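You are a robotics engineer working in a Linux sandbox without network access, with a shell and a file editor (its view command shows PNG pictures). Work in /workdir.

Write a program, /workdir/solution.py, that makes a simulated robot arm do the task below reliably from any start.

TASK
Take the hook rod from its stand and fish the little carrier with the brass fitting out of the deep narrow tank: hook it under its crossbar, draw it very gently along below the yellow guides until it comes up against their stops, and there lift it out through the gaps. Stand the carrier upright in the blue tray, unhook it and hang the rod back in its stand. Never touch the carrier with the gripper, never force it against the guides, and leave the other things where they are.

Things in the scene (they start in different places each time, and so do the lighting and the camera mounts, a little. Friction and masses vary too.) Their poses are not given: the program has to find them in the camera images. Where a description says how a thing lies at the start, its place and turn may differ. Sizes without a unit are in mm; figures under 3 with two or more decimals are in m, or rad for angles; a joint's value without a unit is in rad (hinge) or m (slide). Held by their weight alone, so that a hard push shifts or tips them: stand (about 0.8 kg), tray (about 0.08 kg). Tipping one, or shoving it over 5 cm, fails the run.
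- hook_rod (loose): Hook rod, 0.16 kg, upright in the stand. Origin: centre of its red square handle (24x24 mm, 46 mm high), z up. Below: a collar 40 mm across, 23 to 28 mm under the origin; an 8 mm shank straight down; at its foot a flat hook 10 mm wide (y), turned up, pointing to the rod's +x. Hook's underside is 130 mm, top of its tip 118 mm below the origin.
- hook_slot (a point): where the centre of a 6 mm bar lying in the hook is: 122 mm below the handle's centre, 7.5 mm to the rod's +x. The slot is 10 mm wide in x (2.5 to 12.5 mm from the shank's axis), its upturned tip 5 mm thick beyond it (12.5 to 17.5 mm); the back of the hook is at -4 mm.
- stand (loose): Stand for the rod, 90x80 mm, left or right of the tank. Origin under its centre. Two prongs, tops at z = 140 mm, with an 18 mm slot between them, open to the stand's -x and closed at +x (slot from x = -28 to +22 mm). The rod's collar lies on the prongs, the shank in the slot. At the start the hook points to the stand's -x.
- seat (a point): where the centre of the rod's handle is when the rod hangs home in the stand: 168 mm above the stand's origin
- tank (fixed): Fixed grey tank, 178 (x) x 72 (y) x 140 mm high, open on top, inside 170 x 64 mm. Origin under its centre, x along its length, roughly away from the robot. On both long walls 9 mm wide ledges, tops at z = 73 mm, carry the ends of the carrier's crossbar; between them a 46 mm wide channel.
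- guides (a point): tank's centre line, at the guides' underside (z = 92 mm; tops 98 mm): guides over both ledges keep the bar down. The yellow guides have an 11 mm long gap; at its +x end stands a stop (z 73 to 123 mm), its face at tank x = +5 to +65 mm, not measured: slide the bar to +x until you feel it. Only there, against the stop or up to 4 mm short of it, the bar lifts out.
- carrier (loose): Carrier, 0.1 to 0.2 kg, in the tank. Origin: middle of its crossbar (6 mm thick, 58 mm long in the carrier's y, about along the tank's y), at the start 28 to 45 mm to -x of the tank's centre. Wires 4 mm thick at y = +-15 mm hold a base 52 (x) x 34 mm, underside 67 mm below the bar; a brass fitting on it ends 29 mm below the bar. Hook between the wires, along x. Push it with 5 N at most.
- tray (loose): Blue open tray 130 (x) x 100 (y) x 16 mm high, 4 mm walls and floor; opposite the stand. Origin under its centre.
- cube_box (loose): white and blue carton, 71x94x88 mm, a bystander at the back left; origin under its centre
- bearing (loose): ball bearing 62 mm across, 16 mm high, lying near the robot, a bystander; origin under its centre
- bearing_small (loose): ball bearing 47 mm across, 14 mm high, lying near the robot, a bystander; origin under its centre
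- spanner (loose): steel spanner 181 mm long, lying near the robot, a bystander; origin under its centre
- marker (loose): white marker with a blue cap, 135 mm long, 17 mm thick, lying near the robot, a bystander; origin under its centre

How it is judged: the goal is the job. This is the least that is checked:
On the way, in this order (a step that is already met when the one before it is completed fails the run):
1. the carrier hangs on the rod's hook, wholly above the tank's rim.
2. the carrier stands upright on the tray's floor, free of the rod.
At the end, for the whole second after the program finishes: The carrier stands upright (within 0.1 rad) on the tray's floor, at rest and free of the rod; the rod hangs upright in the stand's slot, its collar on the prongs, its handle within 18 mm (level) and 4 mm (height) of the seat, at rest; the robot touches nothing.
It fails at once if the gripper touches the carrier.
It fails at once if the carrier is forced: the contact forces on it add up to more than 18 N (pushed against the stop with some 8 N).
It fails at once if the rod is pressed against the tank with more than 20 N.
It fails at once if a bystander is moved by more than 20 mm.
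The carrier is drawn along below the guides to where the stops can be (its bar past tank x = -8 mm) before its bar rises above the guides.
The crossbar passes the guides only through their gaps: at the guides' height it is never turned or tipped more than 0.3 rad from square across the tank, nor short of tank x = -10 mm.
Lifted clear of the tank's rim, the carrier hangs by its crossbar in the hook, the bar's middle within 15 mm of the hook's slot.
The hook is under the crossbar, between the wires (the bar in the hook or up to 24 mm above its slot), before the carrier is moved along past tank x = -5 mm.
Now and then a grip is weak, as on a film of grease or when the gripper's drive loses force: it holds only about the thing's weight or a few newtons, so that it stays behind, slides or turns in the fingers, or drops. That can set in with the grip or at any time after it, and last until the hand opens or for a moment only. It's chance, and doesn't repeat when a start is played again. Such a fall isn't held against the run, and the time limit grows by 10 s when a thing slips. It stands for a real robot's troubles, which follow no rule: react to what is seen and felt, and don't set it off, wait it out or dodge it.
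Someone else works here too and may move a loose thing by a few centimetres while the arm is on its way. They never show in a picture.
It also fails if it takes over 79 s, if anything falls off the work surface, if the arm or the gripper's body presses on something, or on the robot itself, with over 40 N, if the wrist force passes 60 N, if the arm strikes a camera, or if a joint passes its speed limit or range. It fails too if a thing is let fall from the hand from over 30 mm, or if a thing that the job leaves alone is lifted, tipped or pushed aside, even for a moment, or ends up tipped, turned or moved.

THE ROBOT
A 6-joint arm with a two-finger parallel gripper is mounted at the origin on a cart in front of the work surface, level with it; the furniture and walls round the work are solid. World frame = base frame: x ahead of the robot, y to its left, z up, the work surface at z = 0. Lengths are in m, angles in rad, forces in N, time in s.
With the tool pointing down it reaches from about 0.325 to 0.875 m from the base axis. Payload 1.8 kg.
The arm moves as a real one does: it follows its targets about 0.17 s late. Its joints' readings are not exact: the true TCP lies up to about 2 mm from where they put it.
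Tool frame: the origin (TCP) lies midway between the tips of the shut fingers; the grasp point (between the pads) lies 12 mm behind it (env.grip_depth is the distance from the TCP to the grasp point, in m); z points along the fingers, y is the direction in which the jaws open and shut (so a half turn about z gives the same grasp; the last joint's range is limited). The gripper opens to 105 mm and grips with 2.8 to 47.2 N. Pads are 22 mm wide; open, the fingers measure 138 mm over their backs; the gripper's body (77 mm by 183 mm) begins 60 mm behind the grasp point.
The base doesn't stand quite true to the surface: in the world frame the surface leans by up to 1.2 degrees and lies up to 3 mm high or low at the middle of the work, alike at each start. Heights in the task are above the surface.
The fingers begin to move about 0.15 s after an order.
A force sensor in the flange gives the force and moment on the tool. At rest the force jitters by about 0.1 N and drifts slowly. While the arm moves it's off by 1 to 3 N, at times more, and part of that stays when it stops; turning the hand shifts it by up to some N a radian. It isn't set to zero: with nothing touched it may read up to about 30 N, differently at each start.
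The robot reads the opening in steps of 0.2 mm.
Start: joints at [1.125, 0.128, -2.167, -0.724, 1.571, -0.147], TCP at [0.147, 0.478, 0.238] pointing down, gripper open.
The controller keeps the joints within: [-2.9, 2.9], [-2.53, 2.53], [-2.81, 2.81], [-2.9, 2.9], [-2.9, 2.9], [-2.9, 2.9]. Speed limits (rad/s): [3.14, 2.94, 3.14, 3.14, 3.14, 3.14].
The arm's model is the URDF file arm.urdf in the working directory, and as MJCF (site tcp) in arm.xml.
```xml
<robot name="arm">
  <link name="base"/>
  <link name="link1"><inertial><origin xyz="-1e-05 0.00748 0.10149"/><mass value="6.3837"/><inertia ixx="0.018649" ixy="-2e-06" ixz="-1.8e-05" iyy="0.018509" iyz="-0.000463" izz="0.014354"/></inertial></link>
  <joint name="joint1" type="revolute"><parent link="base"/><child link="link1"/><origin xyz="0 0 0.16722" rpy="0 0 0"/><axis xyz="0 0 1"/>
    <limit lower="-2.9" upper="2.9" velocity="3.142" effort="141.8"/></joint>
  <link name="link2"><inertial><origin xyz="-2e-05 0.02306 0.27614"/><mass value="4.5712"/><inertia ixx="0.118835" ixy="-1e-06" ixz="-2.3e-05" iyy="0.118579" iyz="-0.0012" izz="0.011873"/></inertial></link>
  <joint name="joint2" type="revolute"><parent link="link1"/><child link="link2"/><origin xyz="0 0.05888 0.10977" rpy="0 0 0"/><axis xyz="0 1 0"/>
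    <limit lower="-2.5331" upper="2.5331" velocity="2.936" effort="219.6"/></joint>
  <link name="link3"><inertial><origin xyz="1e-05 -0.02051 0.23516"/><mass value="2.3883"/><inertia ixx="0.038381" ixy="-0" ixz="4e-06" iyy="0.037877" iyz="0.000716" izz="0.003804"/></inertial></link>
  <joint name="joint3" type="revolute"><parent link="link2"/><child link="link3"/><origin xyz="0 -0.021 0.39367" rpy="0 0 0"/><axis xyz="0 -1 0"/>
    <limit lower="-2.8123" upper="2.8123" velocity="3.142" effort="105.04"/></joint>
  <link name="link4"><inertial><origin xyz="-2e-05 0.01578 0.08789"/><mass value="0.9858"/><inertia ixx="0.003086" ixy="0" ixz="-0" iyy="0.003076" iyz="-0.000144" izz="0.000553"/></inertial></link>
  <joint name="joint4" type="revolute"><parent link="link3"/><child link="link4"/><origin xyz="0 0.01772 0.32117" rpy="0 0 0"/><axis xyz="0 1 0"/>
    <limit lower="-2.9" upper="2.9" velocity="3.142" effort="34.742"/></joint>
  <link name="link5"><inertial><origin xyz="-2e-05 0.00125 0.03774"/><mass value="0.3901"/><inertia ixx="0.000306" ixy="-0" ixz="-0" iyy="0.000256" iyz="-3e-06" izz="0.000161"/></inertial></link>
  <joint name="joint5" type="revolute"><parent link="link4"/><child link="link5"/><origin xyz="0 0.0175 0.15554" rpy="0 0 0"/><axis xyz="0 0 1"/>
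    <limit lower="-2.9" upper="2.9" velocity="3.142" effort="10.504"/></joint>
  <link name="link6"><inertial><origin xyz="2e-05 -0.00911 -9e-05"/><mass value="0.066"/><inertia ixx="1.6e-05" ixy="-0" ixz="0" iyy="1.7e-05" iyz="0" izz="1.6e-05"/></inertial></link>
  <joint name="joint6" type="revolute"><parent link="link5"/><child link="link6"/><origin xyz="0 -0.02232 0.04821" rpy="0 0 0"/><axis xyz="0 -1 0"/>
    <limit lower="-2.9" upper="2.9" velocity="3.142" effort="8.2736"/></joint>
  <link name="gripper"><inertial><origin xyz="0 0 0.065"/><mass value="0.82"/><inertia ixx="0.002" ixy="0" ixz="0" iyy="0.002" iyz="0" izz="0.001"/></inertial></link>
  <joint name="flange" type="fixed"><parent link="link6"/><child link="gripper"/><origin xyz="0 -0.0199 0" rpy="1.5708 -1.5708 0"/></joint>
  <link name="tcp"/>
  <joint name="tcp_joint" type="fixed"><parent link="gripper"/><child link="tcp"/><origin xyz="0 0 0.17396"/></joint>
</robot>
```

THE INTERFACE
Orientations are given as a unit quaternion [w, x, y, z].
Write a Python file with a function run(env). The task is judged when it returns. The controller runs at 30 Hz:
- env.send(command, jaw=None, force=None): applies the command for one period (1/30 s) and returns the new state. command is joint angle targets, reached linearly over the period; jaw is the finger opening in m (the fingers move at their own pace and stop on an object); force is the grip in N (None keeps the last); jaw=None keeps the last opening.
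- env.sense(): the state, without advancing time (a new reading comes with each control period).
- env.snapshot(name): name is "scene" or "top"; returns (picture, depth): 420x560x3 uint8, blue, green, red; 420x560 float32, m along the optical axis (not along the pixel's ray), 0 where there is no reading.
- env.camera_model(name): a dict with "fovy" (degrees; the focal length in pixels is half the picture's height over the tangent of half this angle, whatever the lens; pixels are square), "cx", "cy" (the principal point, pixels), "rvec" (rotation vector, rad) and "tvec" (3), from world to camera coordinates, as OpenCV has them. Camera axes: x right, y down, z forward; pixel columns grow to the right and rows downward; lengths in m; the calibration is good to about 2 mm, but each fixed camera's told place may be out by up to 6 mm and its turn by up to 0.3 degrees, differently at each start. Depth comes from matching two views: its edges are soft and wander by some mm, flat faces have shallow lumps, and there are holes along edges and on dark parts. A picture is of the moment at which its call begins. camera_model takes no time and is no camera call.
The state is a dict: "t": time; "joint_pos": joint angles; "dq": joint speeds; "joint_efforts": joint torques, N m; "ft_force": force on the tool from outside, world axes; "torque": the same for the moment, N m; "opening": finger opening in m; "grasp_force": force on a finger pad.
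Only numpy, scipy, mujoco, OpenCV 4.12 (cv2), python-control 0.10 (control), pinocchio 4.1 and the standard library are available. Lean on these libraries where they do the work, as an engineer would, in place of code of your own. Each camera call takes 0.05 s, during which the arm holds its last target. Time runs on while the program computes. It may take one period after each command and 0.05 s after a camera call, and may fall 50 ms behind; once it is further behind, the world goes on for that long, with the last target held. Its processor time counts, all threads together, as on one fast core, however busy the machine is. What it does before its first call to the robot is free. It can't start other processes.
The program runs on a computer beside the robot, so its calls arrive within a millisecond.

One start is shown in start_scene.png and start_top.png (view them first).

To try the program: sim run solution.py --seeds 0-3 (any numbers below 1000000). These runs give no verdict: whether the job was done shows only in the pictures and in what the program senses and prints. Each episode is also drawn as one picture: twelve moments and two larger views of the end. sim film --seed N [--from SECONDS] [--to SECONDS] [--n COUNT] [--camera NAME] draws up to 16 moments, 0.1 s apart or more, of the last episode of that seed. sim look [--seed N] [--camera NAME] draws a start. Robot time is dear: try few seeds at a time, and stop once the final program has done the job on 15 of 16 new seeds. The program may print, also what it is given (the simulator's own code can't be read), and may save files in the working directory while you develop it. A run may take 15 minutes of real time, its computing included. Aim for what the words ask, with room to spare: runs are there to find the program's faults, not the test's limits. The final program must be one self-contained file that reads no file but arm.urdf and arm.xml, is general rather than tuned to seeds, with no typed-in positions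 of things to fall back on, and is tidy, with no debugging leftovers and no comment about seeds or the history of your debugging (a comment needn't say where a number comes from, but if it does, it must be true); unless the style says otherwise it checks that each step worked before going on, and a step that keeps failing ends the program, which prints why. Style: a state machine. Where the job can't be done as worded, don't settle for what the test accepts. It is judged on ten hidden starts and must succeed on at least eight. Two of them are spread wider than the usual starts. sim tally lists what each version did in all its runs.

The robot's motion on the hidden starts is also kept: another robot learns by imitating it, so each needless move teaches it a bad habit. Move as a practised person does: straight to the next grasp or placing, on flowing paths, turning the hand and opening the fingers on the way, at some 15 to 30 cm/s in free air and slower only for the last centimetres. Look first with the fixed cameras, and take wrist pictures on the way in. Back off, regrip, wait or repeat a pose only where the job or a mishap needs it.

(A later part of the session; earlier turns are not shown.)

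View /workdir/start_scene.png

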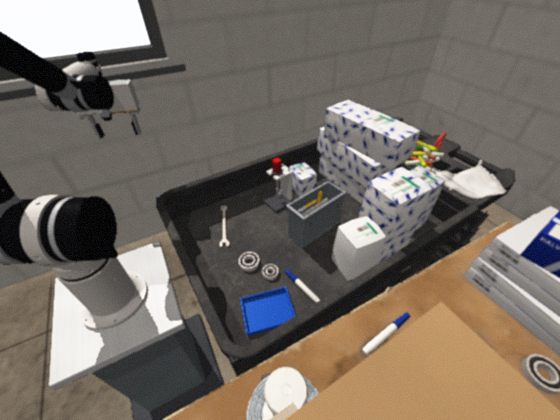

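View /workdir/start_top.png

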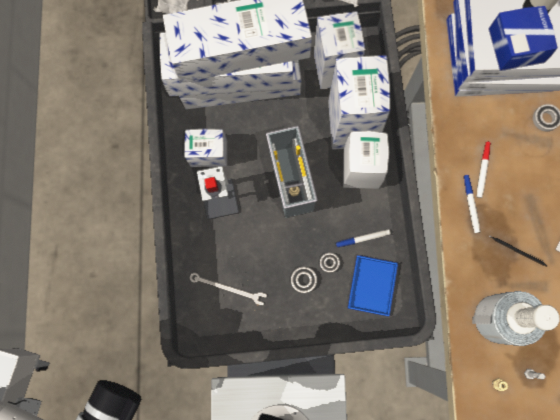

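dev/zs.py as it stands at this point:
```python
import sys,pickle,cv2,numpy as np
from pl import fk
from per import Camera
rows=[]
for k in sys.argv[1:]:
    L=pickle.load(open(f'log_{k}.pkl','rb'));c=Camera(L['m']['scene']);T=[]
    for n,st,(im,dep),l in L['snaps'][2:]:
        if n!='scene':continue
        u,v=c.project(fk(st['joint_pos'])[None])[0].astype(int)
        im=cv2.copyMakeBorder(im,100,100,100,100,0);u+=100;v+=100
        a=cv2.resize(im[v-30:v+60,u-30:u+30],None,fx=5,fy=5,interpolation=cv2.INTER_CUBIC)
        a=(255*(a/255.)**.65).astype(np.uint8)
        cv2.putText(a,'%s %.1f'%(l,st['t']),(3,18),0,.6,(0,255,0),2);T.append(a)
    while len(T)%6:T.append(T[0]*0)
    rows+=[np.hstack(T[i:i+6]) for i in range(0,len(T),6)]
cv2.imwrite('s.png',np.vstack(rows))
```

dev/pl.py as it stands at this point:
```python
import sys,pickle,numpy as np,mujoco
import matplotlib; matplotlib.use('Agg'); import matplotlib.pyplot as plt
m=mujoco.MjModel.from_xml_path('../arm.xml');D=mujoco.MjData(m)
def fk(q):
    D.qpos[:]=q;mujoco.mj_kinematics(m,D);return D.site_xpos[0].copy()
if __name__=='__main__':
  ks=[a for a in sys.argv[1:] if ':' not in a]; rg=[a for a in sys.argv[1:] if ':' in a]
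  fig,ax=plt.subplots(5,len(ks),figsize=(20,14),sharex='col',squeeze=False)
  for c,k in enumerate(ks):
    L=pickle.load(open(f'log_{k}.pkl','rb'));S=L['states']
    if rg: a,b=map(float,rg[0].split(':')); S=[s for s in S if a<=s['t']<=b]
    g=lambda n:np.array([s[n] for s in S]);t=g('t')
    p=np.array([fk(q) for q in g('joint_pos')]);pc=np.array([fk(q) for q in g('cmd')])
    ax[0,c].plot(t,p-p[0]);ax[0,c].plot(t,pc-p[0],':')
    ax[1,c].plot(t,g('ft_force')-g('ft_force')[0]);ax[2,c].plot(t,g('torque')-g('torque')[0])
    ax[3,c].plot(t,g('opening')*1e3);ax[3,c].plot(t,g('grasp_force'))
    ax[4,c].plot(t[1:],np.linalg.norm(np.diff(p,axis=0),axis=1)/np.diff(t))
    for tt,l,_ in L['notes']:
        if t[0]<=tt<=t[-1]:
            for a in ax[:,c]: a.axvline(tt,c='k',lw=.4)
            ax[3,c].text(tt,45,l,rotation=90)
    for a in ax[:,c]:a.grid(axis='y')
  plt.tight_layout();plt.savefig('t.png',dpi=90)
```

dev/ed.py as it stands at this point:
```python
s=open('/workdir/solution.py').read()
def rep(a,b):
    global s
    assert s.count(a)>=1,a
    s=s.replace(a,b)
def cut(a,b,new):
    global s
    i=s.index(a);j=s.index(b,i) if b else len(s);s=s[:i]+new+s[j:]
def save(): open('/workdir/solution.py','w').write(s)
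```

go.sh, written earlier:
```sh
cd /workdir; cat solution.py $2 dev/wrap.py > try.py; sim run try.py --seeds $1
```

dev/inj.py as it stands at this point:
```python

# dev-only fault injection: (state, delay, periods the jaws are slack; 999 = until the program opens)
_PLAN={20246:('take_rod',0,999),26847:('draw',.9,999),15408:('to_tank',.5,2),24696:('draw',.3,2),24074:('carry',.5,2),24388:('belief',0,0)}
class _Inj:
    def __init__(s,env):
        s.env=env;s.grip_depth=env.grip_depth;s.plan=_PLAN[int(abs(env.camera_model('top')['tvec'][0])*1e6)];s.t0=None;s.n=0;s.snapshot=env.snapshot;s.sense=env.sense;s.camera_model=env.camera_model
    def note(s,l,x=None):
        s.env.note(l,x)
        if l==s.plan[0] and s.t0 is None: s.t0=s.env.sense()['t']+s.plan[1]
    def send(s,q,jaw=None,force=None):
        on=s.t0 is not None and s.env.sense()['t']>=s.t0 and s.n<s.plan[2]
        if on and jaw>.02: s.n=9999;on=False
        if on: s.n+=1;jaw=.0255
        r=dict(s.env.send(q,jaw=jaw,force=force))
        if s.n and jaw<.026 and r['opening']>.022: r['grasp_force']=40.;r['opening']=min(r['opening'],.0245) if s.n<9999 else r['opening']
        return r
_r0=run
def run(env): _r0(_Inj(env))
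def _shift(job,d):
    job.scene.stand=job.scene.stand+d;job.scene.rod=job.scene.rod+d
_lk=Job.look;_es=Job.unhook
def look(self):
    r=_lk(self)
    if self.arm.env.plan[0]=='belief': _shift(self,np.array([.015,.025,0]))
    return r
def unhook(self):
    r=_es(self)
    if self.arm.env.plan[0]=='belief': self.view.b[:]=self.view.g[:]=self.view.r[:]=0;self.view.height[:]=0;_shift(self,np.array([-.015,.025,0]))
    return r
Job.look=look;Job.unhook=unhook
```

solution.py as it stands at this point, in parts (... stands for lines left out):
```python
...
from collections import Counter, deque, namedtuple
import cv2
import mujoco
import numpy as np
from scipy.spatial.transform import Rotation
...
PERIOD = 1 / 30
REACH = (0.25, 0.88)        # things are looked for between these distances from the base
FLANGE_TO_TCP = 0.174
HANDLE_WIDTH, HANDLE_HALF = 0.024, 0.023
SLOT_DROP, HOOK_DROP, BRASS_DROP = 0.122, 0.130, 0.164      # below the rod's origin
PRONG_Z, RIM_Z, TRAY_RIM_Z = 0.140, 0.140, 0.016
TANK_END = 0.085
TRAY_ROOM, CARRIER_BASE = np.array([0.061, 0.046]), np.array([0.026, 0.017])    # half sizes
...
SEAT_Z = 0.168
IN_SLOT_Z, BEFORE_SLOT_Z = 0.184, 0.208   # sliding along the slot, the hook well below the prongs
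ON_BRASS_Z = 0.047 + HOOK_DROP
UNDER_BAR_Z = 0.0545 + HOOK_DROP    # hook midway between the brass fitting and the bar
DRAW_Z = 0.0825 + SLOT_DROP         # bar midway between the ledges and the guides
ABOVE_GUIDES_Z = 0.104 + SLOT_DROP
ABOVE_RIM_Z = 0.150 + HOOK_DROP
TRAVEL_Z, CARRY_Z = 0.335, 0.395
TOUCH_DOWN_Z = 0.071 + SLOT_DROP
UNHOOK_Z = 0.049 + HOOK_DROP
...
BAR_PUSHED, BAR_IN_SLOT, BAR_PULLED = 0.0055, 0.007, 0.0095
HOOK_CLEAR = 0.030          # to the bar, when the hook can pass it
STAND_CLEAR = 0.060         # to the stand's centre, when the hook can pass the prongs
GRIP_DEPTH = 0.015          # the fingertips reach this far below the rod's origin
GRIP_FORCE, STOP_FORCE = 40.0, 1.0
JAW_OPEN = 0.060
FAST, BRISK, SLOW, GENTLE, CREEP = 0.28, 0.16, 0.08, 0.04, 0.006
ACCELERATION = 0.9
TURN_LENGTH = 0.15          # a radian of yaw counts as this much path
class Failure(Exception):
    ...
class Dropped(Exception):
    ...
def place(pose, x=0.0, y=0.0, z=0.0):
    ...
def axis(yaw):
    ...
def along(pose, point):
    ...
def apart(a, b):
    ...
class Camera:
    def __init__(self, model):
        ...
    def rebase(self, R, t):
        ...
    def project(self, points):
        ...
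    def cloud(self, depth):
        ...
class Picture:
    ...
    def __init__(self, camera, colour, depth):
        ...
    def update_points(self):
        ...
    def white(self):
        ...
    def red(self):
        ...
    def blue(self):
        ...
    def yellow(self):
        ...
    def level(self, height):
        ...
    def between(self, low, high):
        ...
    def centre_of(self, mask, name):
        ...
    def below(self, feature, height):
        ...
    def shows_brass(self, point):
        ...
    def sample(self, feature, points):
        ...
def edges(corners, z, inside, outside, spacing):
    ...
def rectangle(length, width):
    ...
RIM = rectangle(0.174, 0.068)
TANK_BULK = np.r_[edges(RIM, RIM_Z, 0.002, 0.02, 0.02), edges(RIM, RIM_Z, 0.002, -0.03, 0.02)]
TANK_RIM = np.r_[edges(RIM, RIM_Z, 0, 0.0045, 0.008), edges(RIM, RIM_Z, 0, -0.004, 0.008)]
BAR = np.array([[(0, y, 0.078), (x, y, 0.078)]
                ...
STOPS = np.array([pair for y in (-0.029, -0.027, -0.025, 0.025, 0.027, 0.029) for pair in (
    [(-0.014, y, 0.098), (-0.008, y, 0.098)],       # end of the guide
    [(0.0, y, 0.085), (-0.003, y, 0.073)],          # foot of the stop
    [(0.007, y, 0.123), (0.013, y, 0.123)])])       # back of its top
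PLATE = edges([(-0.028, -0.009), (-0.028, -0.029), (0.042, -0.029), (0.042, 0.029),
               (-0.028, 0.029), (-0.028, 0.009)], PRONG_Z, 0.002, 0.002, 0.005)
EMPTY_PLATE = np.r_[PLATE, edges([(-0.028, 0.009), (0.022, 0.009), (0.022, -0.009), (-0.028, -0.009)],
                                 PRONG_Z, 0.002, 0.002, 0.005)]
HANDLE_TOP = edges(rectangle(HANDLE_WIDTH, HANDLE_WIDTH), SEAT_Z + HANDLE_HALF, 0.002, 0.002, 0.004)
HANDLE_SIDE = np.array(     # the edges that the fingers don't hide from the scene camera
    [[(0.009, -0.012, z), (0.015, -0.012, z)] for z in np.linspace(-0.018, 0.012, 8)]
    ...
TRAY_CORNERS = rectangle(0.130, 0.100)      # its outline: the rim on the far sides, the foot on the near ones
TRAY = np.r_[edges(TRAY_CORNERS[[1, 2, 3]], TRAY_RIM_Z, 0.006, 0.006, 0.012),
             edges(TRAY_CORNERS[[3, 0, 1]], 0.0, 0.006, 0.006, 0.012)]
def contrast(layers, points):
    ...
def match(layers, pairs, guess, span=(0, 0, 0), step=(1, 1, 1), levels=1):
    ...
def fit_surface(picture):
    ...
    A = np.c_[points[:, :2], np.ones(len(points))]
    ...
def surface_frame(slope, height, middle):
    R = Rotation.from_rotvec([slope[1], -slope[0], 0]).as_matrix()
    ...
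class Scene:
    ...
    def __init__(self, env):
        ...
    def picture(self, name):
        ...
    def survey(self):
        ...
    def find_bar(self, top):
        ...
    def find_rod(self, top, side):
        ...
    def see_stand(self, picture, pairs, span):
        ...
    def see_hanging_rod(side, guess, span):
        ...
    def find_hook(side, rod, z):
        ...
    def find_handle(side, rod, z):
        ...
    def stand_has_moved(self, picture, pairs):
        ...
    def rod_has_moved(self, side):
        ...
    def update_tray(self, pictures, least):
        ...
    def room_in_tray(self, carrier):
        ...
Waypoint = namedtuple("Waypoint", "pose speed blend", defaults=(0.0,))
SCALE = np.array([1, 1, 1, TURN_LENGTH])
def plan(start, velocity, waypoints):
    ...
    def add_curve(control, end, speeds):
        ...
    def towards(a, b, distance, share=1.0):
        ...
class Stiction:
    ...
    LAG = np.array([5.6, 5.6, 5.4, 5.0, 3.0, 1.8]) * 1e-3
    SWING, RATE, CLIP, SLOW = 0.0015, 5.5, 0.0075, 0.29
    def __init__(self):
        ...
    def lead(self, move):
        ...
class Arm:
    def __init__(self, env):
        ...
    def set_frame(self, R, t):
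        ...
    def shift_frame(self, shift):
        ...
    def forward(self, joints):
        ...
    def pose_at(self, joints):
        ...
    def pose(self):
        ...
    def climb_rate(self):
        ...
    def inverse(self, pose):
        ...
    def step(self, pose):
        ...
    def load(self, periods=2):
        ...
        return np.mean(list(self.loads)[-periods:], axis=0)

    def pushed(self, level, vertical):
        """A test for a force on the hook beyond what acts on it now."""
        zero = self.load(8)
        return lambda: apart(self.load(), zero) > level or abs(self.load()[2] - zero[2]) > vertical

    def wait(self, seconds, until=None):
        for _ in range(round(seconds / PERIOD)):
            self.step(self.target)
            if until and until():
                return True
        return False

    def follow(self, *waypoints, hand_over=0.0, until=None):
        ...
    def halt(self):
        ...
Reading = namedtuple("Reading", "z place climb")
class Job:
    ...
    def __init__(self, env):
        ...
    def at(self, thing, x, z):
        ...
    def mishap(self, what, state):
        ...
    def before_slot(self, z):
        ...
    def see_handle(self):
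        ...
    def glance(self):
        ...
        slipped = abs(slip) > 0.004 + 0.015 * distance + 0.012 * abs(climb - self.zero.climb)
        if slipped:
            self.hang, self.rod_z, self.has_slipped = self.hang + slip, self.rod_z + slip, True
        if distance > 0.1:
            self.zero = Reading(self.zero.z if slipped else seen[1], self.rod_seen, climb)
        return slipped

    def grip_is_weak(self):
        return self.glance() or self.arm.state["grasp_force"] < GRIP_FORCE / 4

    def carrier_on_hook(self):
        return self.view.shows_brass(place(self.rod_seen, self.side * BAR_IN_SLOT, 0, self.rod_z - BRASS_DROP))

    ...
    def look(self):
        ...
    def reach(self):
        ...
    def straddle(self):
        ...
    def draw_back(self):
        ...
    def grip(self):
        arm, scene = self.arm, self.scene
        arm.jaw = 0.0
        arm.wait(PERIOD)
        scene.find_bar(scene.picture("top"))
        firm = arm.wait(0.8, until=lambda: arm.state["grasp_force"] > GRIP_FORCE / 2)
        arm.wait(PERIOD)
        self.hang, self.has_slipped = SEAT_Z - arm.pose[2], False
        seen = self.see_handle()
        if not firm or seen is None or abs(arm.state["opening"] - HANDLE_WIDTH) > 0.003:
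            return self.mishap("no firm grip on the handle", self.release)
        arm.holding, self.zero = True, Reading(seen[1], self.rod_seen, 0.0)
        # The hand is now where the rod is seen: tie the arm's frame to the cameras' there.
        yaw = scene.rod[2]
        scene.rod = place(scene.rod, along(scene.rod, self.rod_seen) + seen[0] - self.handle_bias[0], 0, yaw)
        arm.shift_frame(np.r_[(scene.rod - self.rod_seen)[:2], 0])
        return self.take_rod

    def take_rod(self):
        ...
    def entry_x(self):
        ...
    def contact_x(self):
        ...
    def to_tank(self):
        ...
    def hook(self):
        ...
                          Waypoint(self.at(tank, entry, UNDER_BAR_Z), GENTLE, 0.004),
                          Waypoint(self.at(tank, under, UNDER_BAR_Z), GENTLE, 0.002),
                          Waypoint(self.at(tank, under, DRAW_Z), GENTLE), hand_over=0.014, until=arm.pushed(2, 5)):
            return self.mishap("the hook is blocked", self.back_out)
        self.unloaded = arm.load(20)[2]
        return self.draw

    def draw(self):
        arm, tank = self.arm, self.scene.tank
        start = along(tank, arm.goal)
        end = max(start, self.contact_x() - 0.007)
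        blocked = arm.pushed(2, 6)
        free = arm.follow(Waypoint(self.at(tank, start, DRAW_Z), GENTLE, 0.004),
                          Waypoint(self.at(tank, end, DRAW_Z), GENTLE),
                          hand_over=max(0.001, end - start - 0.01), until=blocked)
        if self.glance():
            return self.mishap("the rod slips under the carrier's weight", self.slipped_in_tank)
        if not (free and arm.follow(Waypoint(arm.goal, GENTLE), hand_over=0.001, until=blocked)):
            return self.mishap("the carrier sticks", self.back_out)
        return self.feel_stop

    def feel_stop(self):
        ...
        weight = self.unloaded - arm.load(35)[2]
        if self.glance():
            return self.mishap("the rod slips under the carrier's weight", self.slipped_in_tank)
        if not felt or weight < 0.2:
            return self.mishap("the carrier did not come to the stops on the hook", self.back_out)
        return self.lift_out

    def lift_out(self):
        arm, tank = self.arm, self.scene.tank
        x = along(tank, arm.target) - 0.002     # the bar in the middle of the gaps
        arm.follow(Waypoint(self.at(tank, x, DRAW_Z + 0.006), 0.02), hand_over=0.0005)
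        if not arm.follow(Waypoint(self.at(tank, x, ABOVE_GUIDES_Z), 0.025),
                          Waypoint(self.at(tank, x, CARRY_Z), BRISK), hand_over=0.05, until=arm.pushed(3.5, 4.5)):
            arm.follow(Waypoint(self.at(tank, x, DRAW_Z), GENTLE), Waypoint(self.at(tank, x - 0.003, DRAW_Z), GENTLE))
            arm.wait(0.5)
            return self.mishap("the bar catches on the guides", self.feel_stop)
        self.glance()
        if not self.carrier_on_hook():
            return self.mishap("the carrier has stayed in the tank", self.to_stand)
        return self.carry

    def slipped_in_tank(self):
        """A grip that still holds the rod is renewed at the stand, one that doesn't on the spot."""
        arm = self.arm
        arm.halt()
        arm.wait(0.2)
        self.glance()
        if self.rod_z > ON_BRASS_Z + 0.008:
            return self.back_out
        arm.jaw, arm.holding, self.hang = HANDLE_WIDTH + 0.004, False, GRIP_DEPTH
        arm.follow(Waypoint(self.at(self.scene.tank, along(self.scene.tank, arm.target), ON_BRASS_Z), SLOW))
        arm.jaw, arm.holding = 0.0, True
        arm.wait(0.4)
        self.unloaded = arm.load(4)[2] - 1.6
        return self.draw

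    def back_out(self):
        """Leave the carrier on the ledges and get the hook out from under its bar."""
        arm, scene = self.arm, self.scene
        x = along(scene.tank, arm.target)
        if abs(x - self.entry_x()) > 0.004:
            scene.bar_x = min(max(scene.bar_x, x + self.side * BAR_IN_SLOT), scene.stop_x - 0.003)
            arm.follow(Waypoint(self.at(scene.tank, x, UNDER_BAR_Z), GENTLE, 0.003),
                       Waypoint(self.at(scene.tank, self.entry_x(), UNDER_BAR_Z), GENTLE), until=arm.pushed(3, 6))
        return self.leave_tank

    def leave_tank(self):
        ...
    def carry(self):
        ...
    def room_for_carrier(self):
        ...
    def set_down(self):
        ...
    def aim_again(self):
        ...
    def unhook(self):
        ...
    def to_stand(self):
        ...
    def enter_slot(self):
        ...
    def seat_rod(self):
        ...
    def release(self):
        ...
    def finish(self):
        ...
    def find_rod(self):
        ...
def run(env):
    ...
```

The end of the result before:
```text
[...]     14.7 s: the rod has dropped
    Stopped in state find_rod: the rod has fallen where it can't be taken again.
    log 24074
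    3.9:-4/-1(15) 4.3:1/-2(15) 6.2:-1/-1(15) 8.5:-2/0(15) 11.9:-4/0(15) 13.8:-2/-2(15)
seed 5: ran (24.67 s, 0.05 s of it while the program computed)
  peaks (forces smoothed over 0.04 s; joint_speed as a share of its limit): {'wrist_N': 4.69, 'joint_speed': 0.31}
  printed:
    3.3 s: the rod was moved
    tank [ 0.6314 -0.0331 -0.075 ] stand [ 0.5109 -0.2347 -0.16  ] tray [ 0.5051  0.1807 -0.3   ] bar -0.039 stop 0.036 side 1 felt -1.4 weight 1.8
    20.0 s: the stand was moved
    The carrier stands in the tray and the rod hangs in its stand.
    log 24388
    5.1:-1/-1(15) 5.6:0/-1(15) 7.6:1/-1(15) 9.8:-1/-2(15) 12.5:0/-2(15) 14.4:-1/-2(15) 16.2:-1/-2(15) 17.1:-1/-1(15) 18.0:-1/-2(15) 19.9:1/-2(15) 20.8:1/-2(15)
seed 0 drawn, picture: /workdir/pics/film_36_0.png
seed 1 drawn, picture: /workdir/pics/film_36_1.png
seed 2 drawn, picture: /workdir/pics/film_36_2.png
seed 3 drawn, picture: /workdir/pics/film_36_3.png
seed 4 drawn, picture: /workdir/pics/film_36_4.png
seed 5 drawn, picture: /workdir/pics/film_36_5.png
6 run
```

```bash
cd /workdir/dev; python zs.py 26847; python pl.py 26847 24696 8:18
```

View /workdir/dev/s.png

View /workdir/dev/t.png

View /workdir/pics/film_36_2.png

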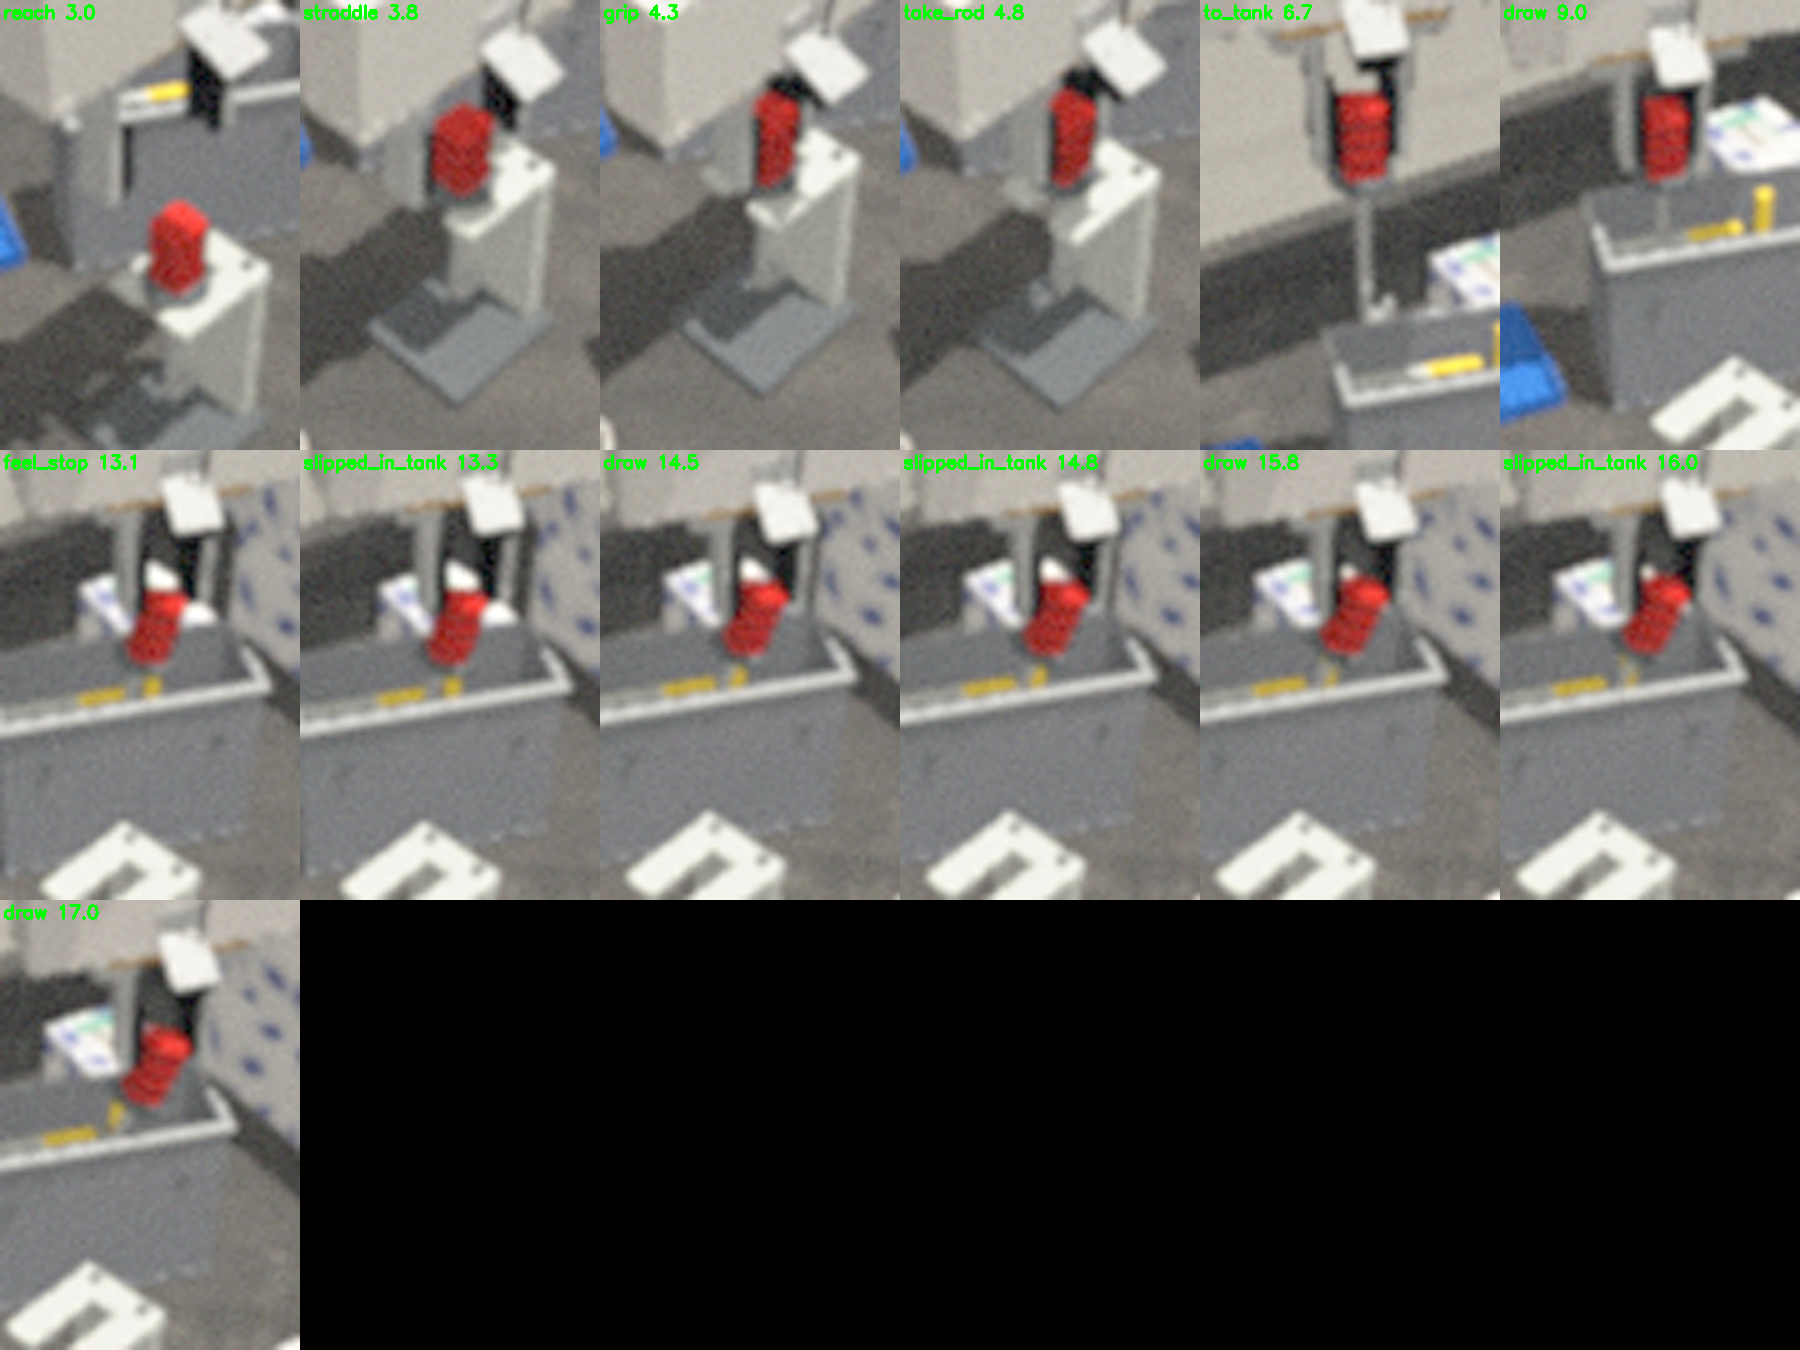

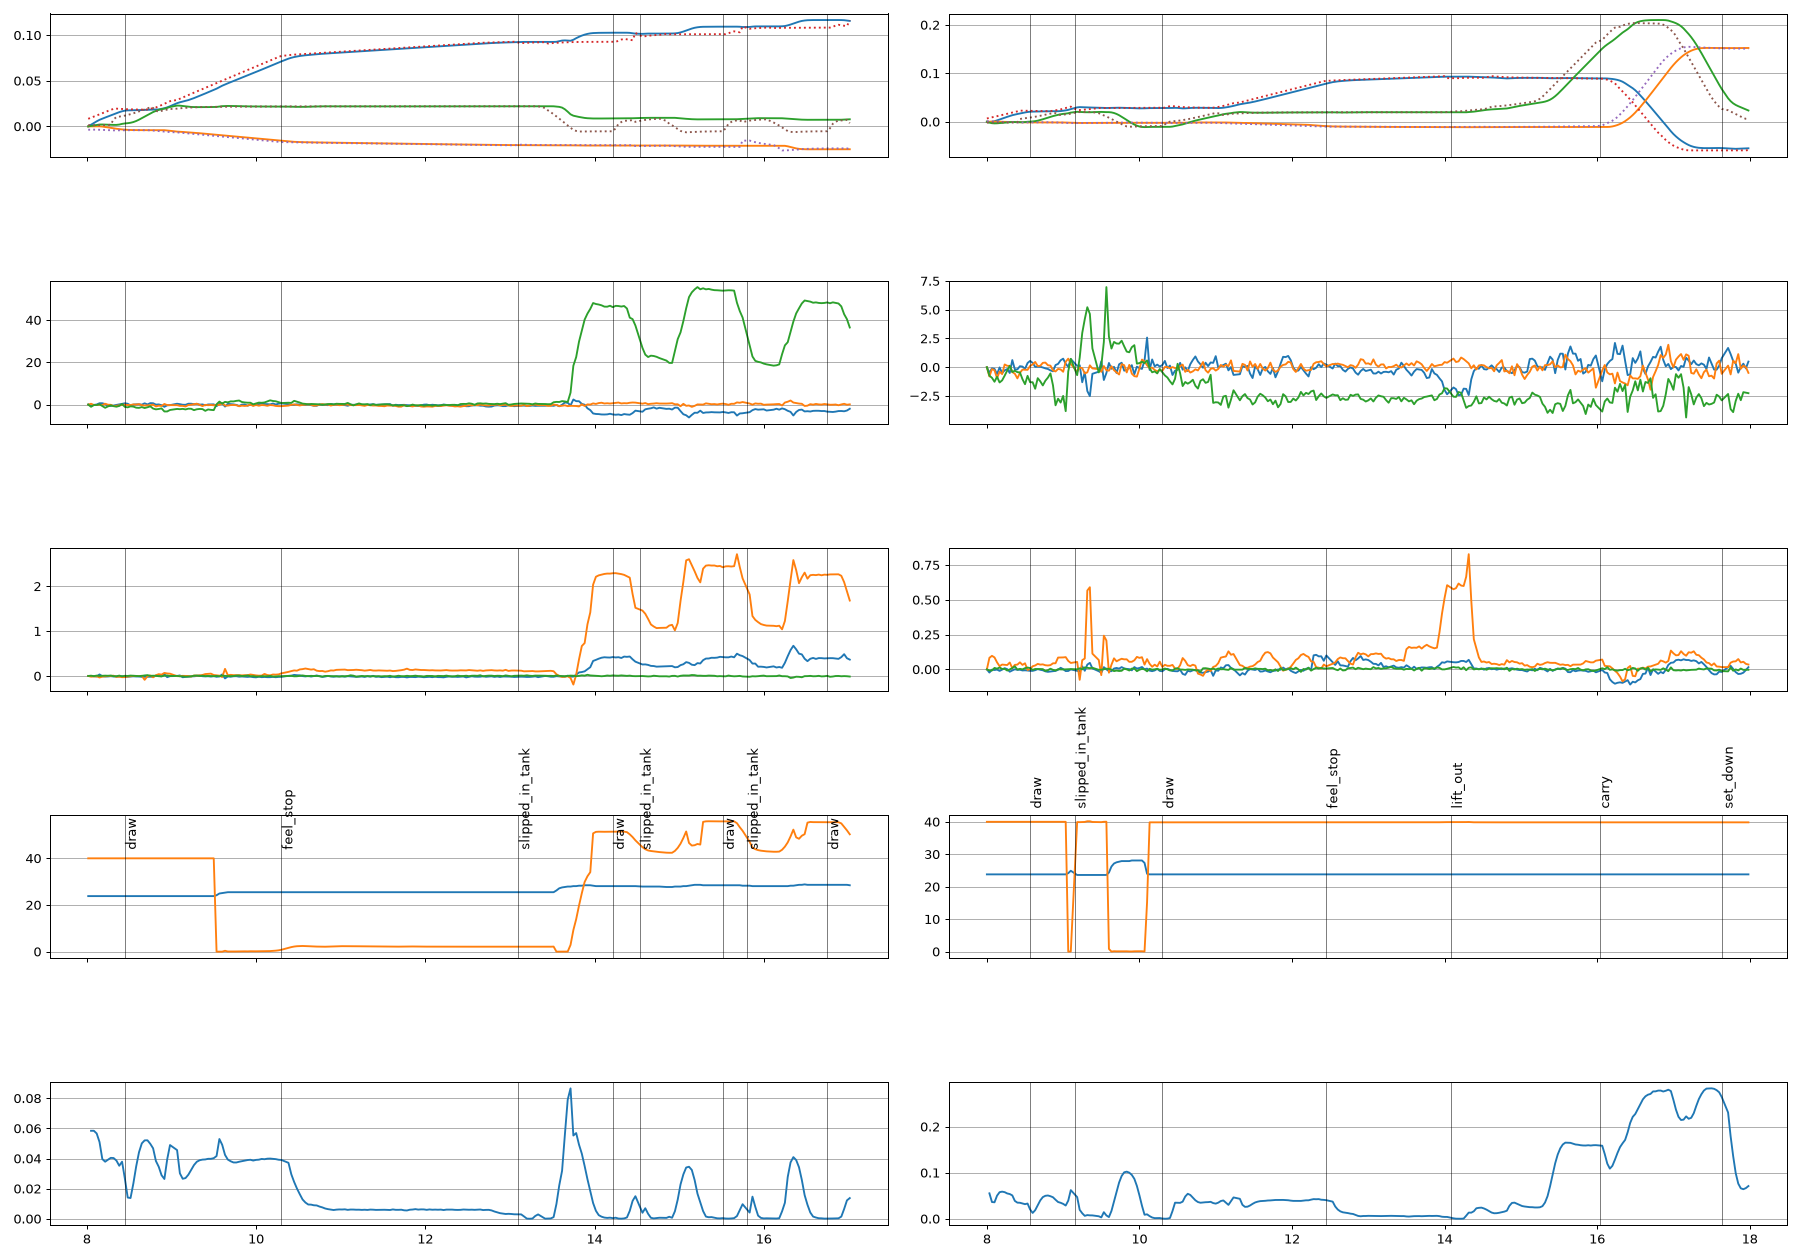

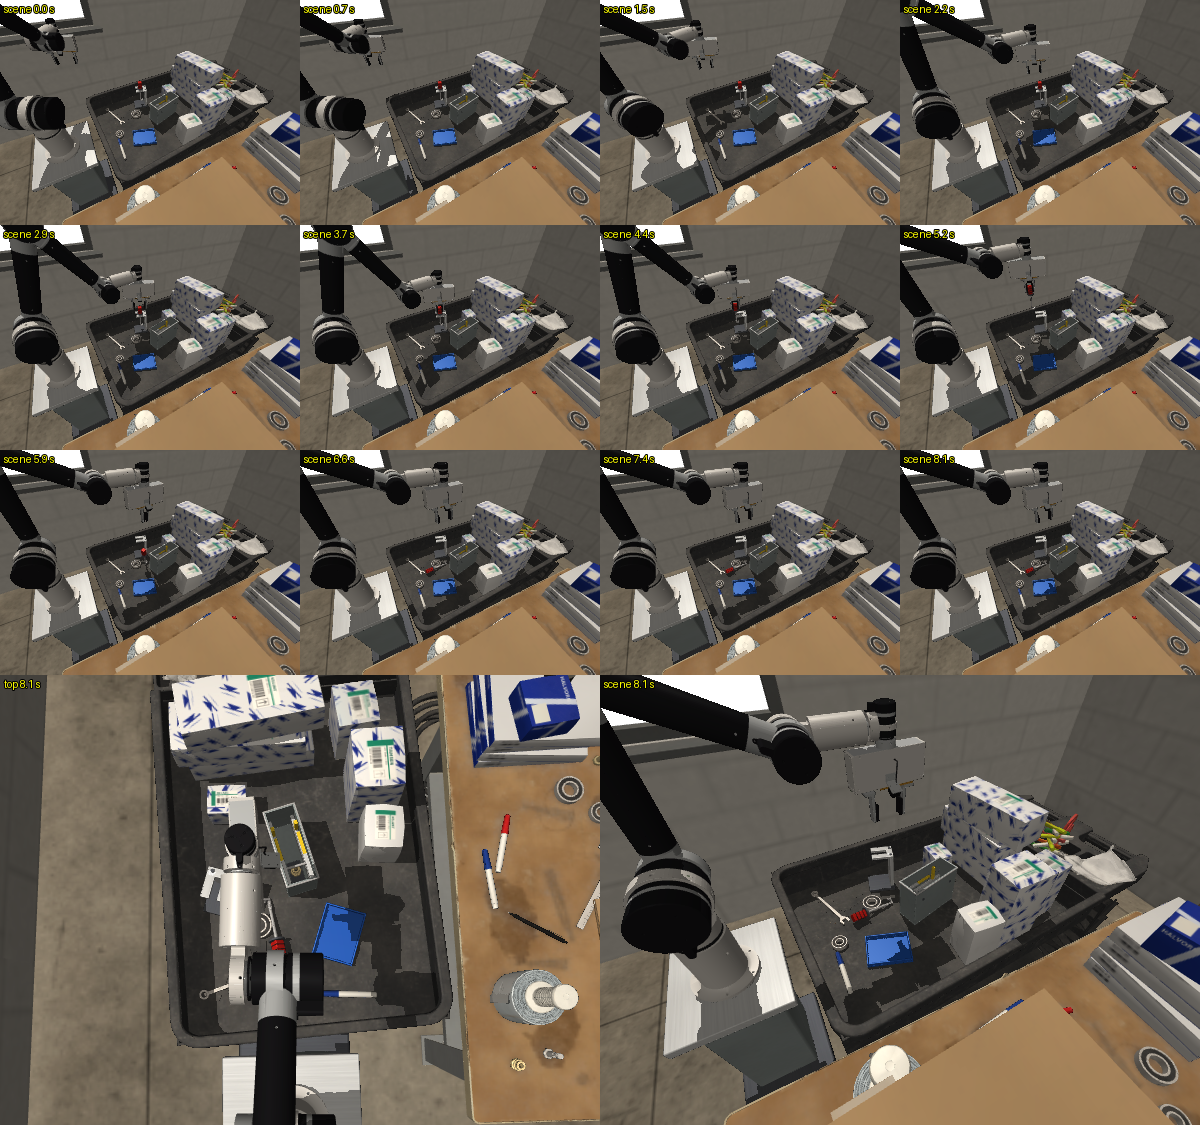

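```bash
cd /workdir/dev; python - <<'E'
from ed import *
rep('''    def wait(self''','''    def lightened(self):
        """Whether weight has just come off the hand."""
        return self.load(3)[2] - self.load(18)[2] > 1.0

    def wait(self''')
rep('''        firm = arm.wait(0.8, until=lambda: arm.state["grasp_force"] > GRIP_FORCE / 2)
        arm.wait(PERIOD)
''','''        firm = self.shut()
''')
rep('''        arm.jaw = 0.0
        arm.wait(PERIOD)
''','''        arm.jaw = 0.0
        arm.wait(PERIOD)
''')
rep('''if not firm or seen is None or abs(arm.state["opening"] - HANDLE_WIDTH) > 0.003:''','''if not firm or seen is None:''')
rep('''    def grip_is_weak''','''    def shut(self):
        """Shut the fingers; return whether they hold the handle firmly."""
        arm = self.arm
        arm.jaw, self.has_slipped = 0.0, False
        return arm.wait(0.8, until=lambda: arm.state["grasp_force"] > GRIP_FORCE / 2
                        and abs(arm.state["opening"] - HANDLE_WIDTH) < 0.002)

    def grip_is_weak''')
rep("self.hang, self.has_slipped = SEAT_Z - arm.pose[2], False","self.hang = SEAT_Z - arm.pose[2]")
cut("    def draw(self","    def lift_out",'''    def feels_slip(self):
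        return self.arm.lightened() and self.glance()

    def draw(self):
        arm, tank = self.arm, self.scene.tank
        start = along(tank, arm.goal)
        end = max(start, self.contact_x() - 0.007)
        blocked = arm.pushed(2, 6)
        free = (arm.follow(Waypoint(self.at(tank, start, DRAW_Z), GENTLE, 0.004),
                           Waypoint(self.at(tank, end, DRAW_Z), GENTLE),
                           hand_over=max(0.001, end - start - 0.01), until=blocked)
                and not self.glance()
                and arm.follow(Waypoint(arm.goal, GENTLE), hand_over=0.001,
                               until=lambda: blocked() or self.feels_slip()))
        if not free and (self.has_slipped or self.glance()):
            return self.mishap("the rod slips under the carrier's weight", self.slipped_in_tank)
        return self.feel_stop if free else self.mishap("the carrier sticks", self.back_out)

    def feel_stop(self):
        arm, scene = self.arm, self.scene
        tank, zero = scene.tank, arm.load(15)
        top = scene.picture("top")
        scene.update_tray([top], 0.15)
        scene.stand_has_moved(top, EMPTY_PLATE)
        felt = not arm.follow(
            Waypoint(self.at(tank, self.contact_x() + 0.008, DRAW_Z), CREEP),
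            until=lambda: (zero - arm.load()) @ axis(tank[2]) > STOP_FORCE or self.feels_slip())
        if self.has_slipped or self.glance():
            return self.mishap("the rod slips under the carrier's weight", self.slipped_in_tank)
        if not felt or self.unloaded - arm.load(35)[2] < 0.2:
            return self.mishap("the carrier did not come to the stops on the hook", self.back_out)
        return self.lift_out

''')
cut("        arm.jaw, arm.holding, self.hang = HANDLE_WIDTH","    def back_out",'''        # The rod stands on the brass fitting, kept upright by the barely opened fingers.
        arm.jaw, arm.holding, self.hang = HANDLE_WIDTH + 0.005, False, GRIP_DEPTH
        tank, rod_z = self.scene.tank, self.rod_z
        arm.follow(Waypoint(self.at(tank, along(tank, arm.target) - 0.003, ON_BRASS_Z), 1.5 * GENTLE),
                   until=arm.pushed(2, 5))
        if rod_z < ON_BRASS_Z - 0.012 or not self.shut():
            raise Failure("the rod has sunk into the tank")
        arm.holding, self.hang = True, ON_BRASS_Z - arm.pose[2]
        return self.draw

''')
save()
s=open('inj.py').read()
s=s.replace("if s.n and jaw<.026 and r['opening']>.022: r['grasp_force']=40.;r['opening']=min(r['opening'],.0245) if s.n<9999 else r['opening']","if 0<s.n<9999 and r['opening']>.022 and (s.n<s.plan[2] or s.env.sense()['t']<s.t0+.6): r['grasp_force']=40.")
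s=s.replace("15408:('to_tank',.5,2)","15408:('to_tank',.5,1)").replace("24074:('carry',.5,2)","24074:('unhook',1.2,1)")
open('inj.py','w').write(s)
E
sh go.sh 0,1,2,4 dev/inj.py 2>&1 | tail -70
```

```text
seed 0: stopped at 41.77 s: the program stopped with an error, or used up its computing time (41.77 s, 0.07 s of it while the program computed)
  peaks (forces smoothed over 0.04 s; joint_speed as a share of its limit): {'wrist_N': 7.47, 'joint_speed': 0.39}
  printed:
    Traceback (most recent call last):
      File "/workdir/try.py", line 991, in run
        try: _run2(env)
             ~~~~~^^^^^
      File "/workdir/try.py", line 970, in run
        pickle.dump(dict(states=L.states,snaps=L.snaps,notes=L.notes,m=m),open(f'/workdir/dev/log_{k}.pkl','wb'))
        ~~~~~~~~~~~^^^^^^^^^^^^^^^^^^^^^^^^^^^^^^^^^^^^^^^^^^^^^^^^^^^^^^^^^^^^^^^^^^^^^^^^^^^^^^^^^^^^^^^^^^^^^^
    OSError: [Errno 27] File too large
    4.7 s: the rod stays behind
    7.9 s: the rod stays behind
    15.4 s: the carrier sticks
    tank [ 0.6226 -0.0935  0.2125] stand [ 0.5883  0.0534 -0.3425] tray [ 0.4232 -0.176   0.15  ] bar -0.030 stop 0.038 side 1 felt +7.4 weight 1.6
    The carrier stands in the tray and the rod hangs in its stand.
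    log 20246
    4.0:3/-1(15) 4.4:-3/-18(15) 4.7:-3/-7(-2) 7.1:3/0(15) 7.6:-3/-18(15) 7.9:-2/-6(-3) 10.2:3/0(15) 10.7:0/1(15) 12.8:-6/4(15) 15.0:-6/6(15) 15.4:-7/6(15) 17.8:-8/5(15) 18.9:1/1(15) 23.1:2/0(15) 23.6:0/1(15) 25.6:-6/5(15) 27.8:-6/7(15) 28.2:-6/7(15) 28.3:-6/8(15) 28.4:-6/7(15) 28.5:-6/7(15) 28.6:-6/7(15) 32.1:-6/6(15) 34.0:-6/4(15) 35.8:-4/7(15) 36.6:-4/10(15) 37.5:-4/9(15) 39.1:1/2(15)
seed 1: ran (24.38 s, 0.05 s of it while the program computed)
  peaks (forces smoothed over 0.04 s; joint_speed as a share of its limit): {'wrist_N': 4.69, 'joint_speed': 0.39}
  printed:
    9.7 s: the rod slips under the carrier's weight
    tank [ 0.6204  0.0611 -0.2188] stand [ 0.5239 -0.1048  0.32  ] tray [ 0.4378  0.123  -0.075 ] bar -0.040 stop 0.031 side 1 felt +0.6 weight 1.6
    The carrier stands in the tray and the rod hangs in its stand.
    log 26847
    4.2:2/-2(15) 4.7:1/-2(15) 6.7:2/-1(15) 8.9:1/-2(15) 9.6:-1/-20(15) 9.9:-2/-10(-4) 11.7:0/0(15) 13.8:0/1(15) 15.8:1/-1(15) 17.4:1/0(15) 18.2:1/1(15) 19.1:1/1(15) 20.6:-1/-1(15)
seed 2: ran (30.87 s, 0.05 s of it while the program computed)
  peaks (forces smoothed over 0.04 s; joint_speed as a share of its limit): {'wrist_N': 4.63, 'joint_speed': 0.41}; upsets: ['tray was moved 19 mm at 24.1 s']
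  printed:
    6.2 s: the rod slips on the way
    tank [ 0.6186 -0.0118  0.2875] stand [ 0.5274  0.1549 -0.28  ] tray [ 0.4303 -0.1187 -0.3   ] bar -0.036 stop 0.047 side 1 felt -1.4 weight 1.9
    The carrier stands in the tray and the rod hangs in its stand.
    log 15408
    3.5:1/-1(15) 4.0:1/0(15) 6.1:1/-10(15) 7.2:1/-3(5) 8.5:-1/1(5) 12.4:1/-1(15) 12.8:1/0(15) 14.9:-1/-1(15) 17.1:-1/-1(15) 20.0:-3/-1(15) 21.9:-1/-2(15) 23.8:-1/-1(15) 24.6:0/-1(15) 25.5:0/-2(15) 27.0:0/1(15)
seed 4: ran (22.58 s, 0.07 s of it while the program computed)
  peaks (forces smoothed over 0.04 s; joint_speed as a share of its limit): {'wrist_N': 4.5, 'joint_speed': 0.38}
  printed:
    tank [ 0.6295 -0.0816  0.2812] stand [ 0.5652  0.0603 -0.2975] tray [ 0.4592 -0.2151 -0.225 ] bar -0.029 stop 0.062 side 1 felt +0.7 weight 1.4
    The carrier stands in the tray and the rod hangs in its stand.
    log 24074
    3.9:-4/-2(15) 4.4:1/-2(15) 6.2:-1/-1(15) 8.5:-2/0(15) 11.9:-4/-1(15) 13.8:-2/-2(15) 15.7:1/0(15) 16.6:2/-1(15) 17.4:2/-1(15) 19.0:2/-12(15)
seed 0 drawn, picture: /workdir/pics/film_40_0.png
seed 1 drawn, picture: /workdir/pics/film_40_1.png
seed 2 drawn, picture: /workdir/pics/film_40_2.png
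seed 4 drawn, picture: /workdir/pics/film_40_4.png
4 run
```

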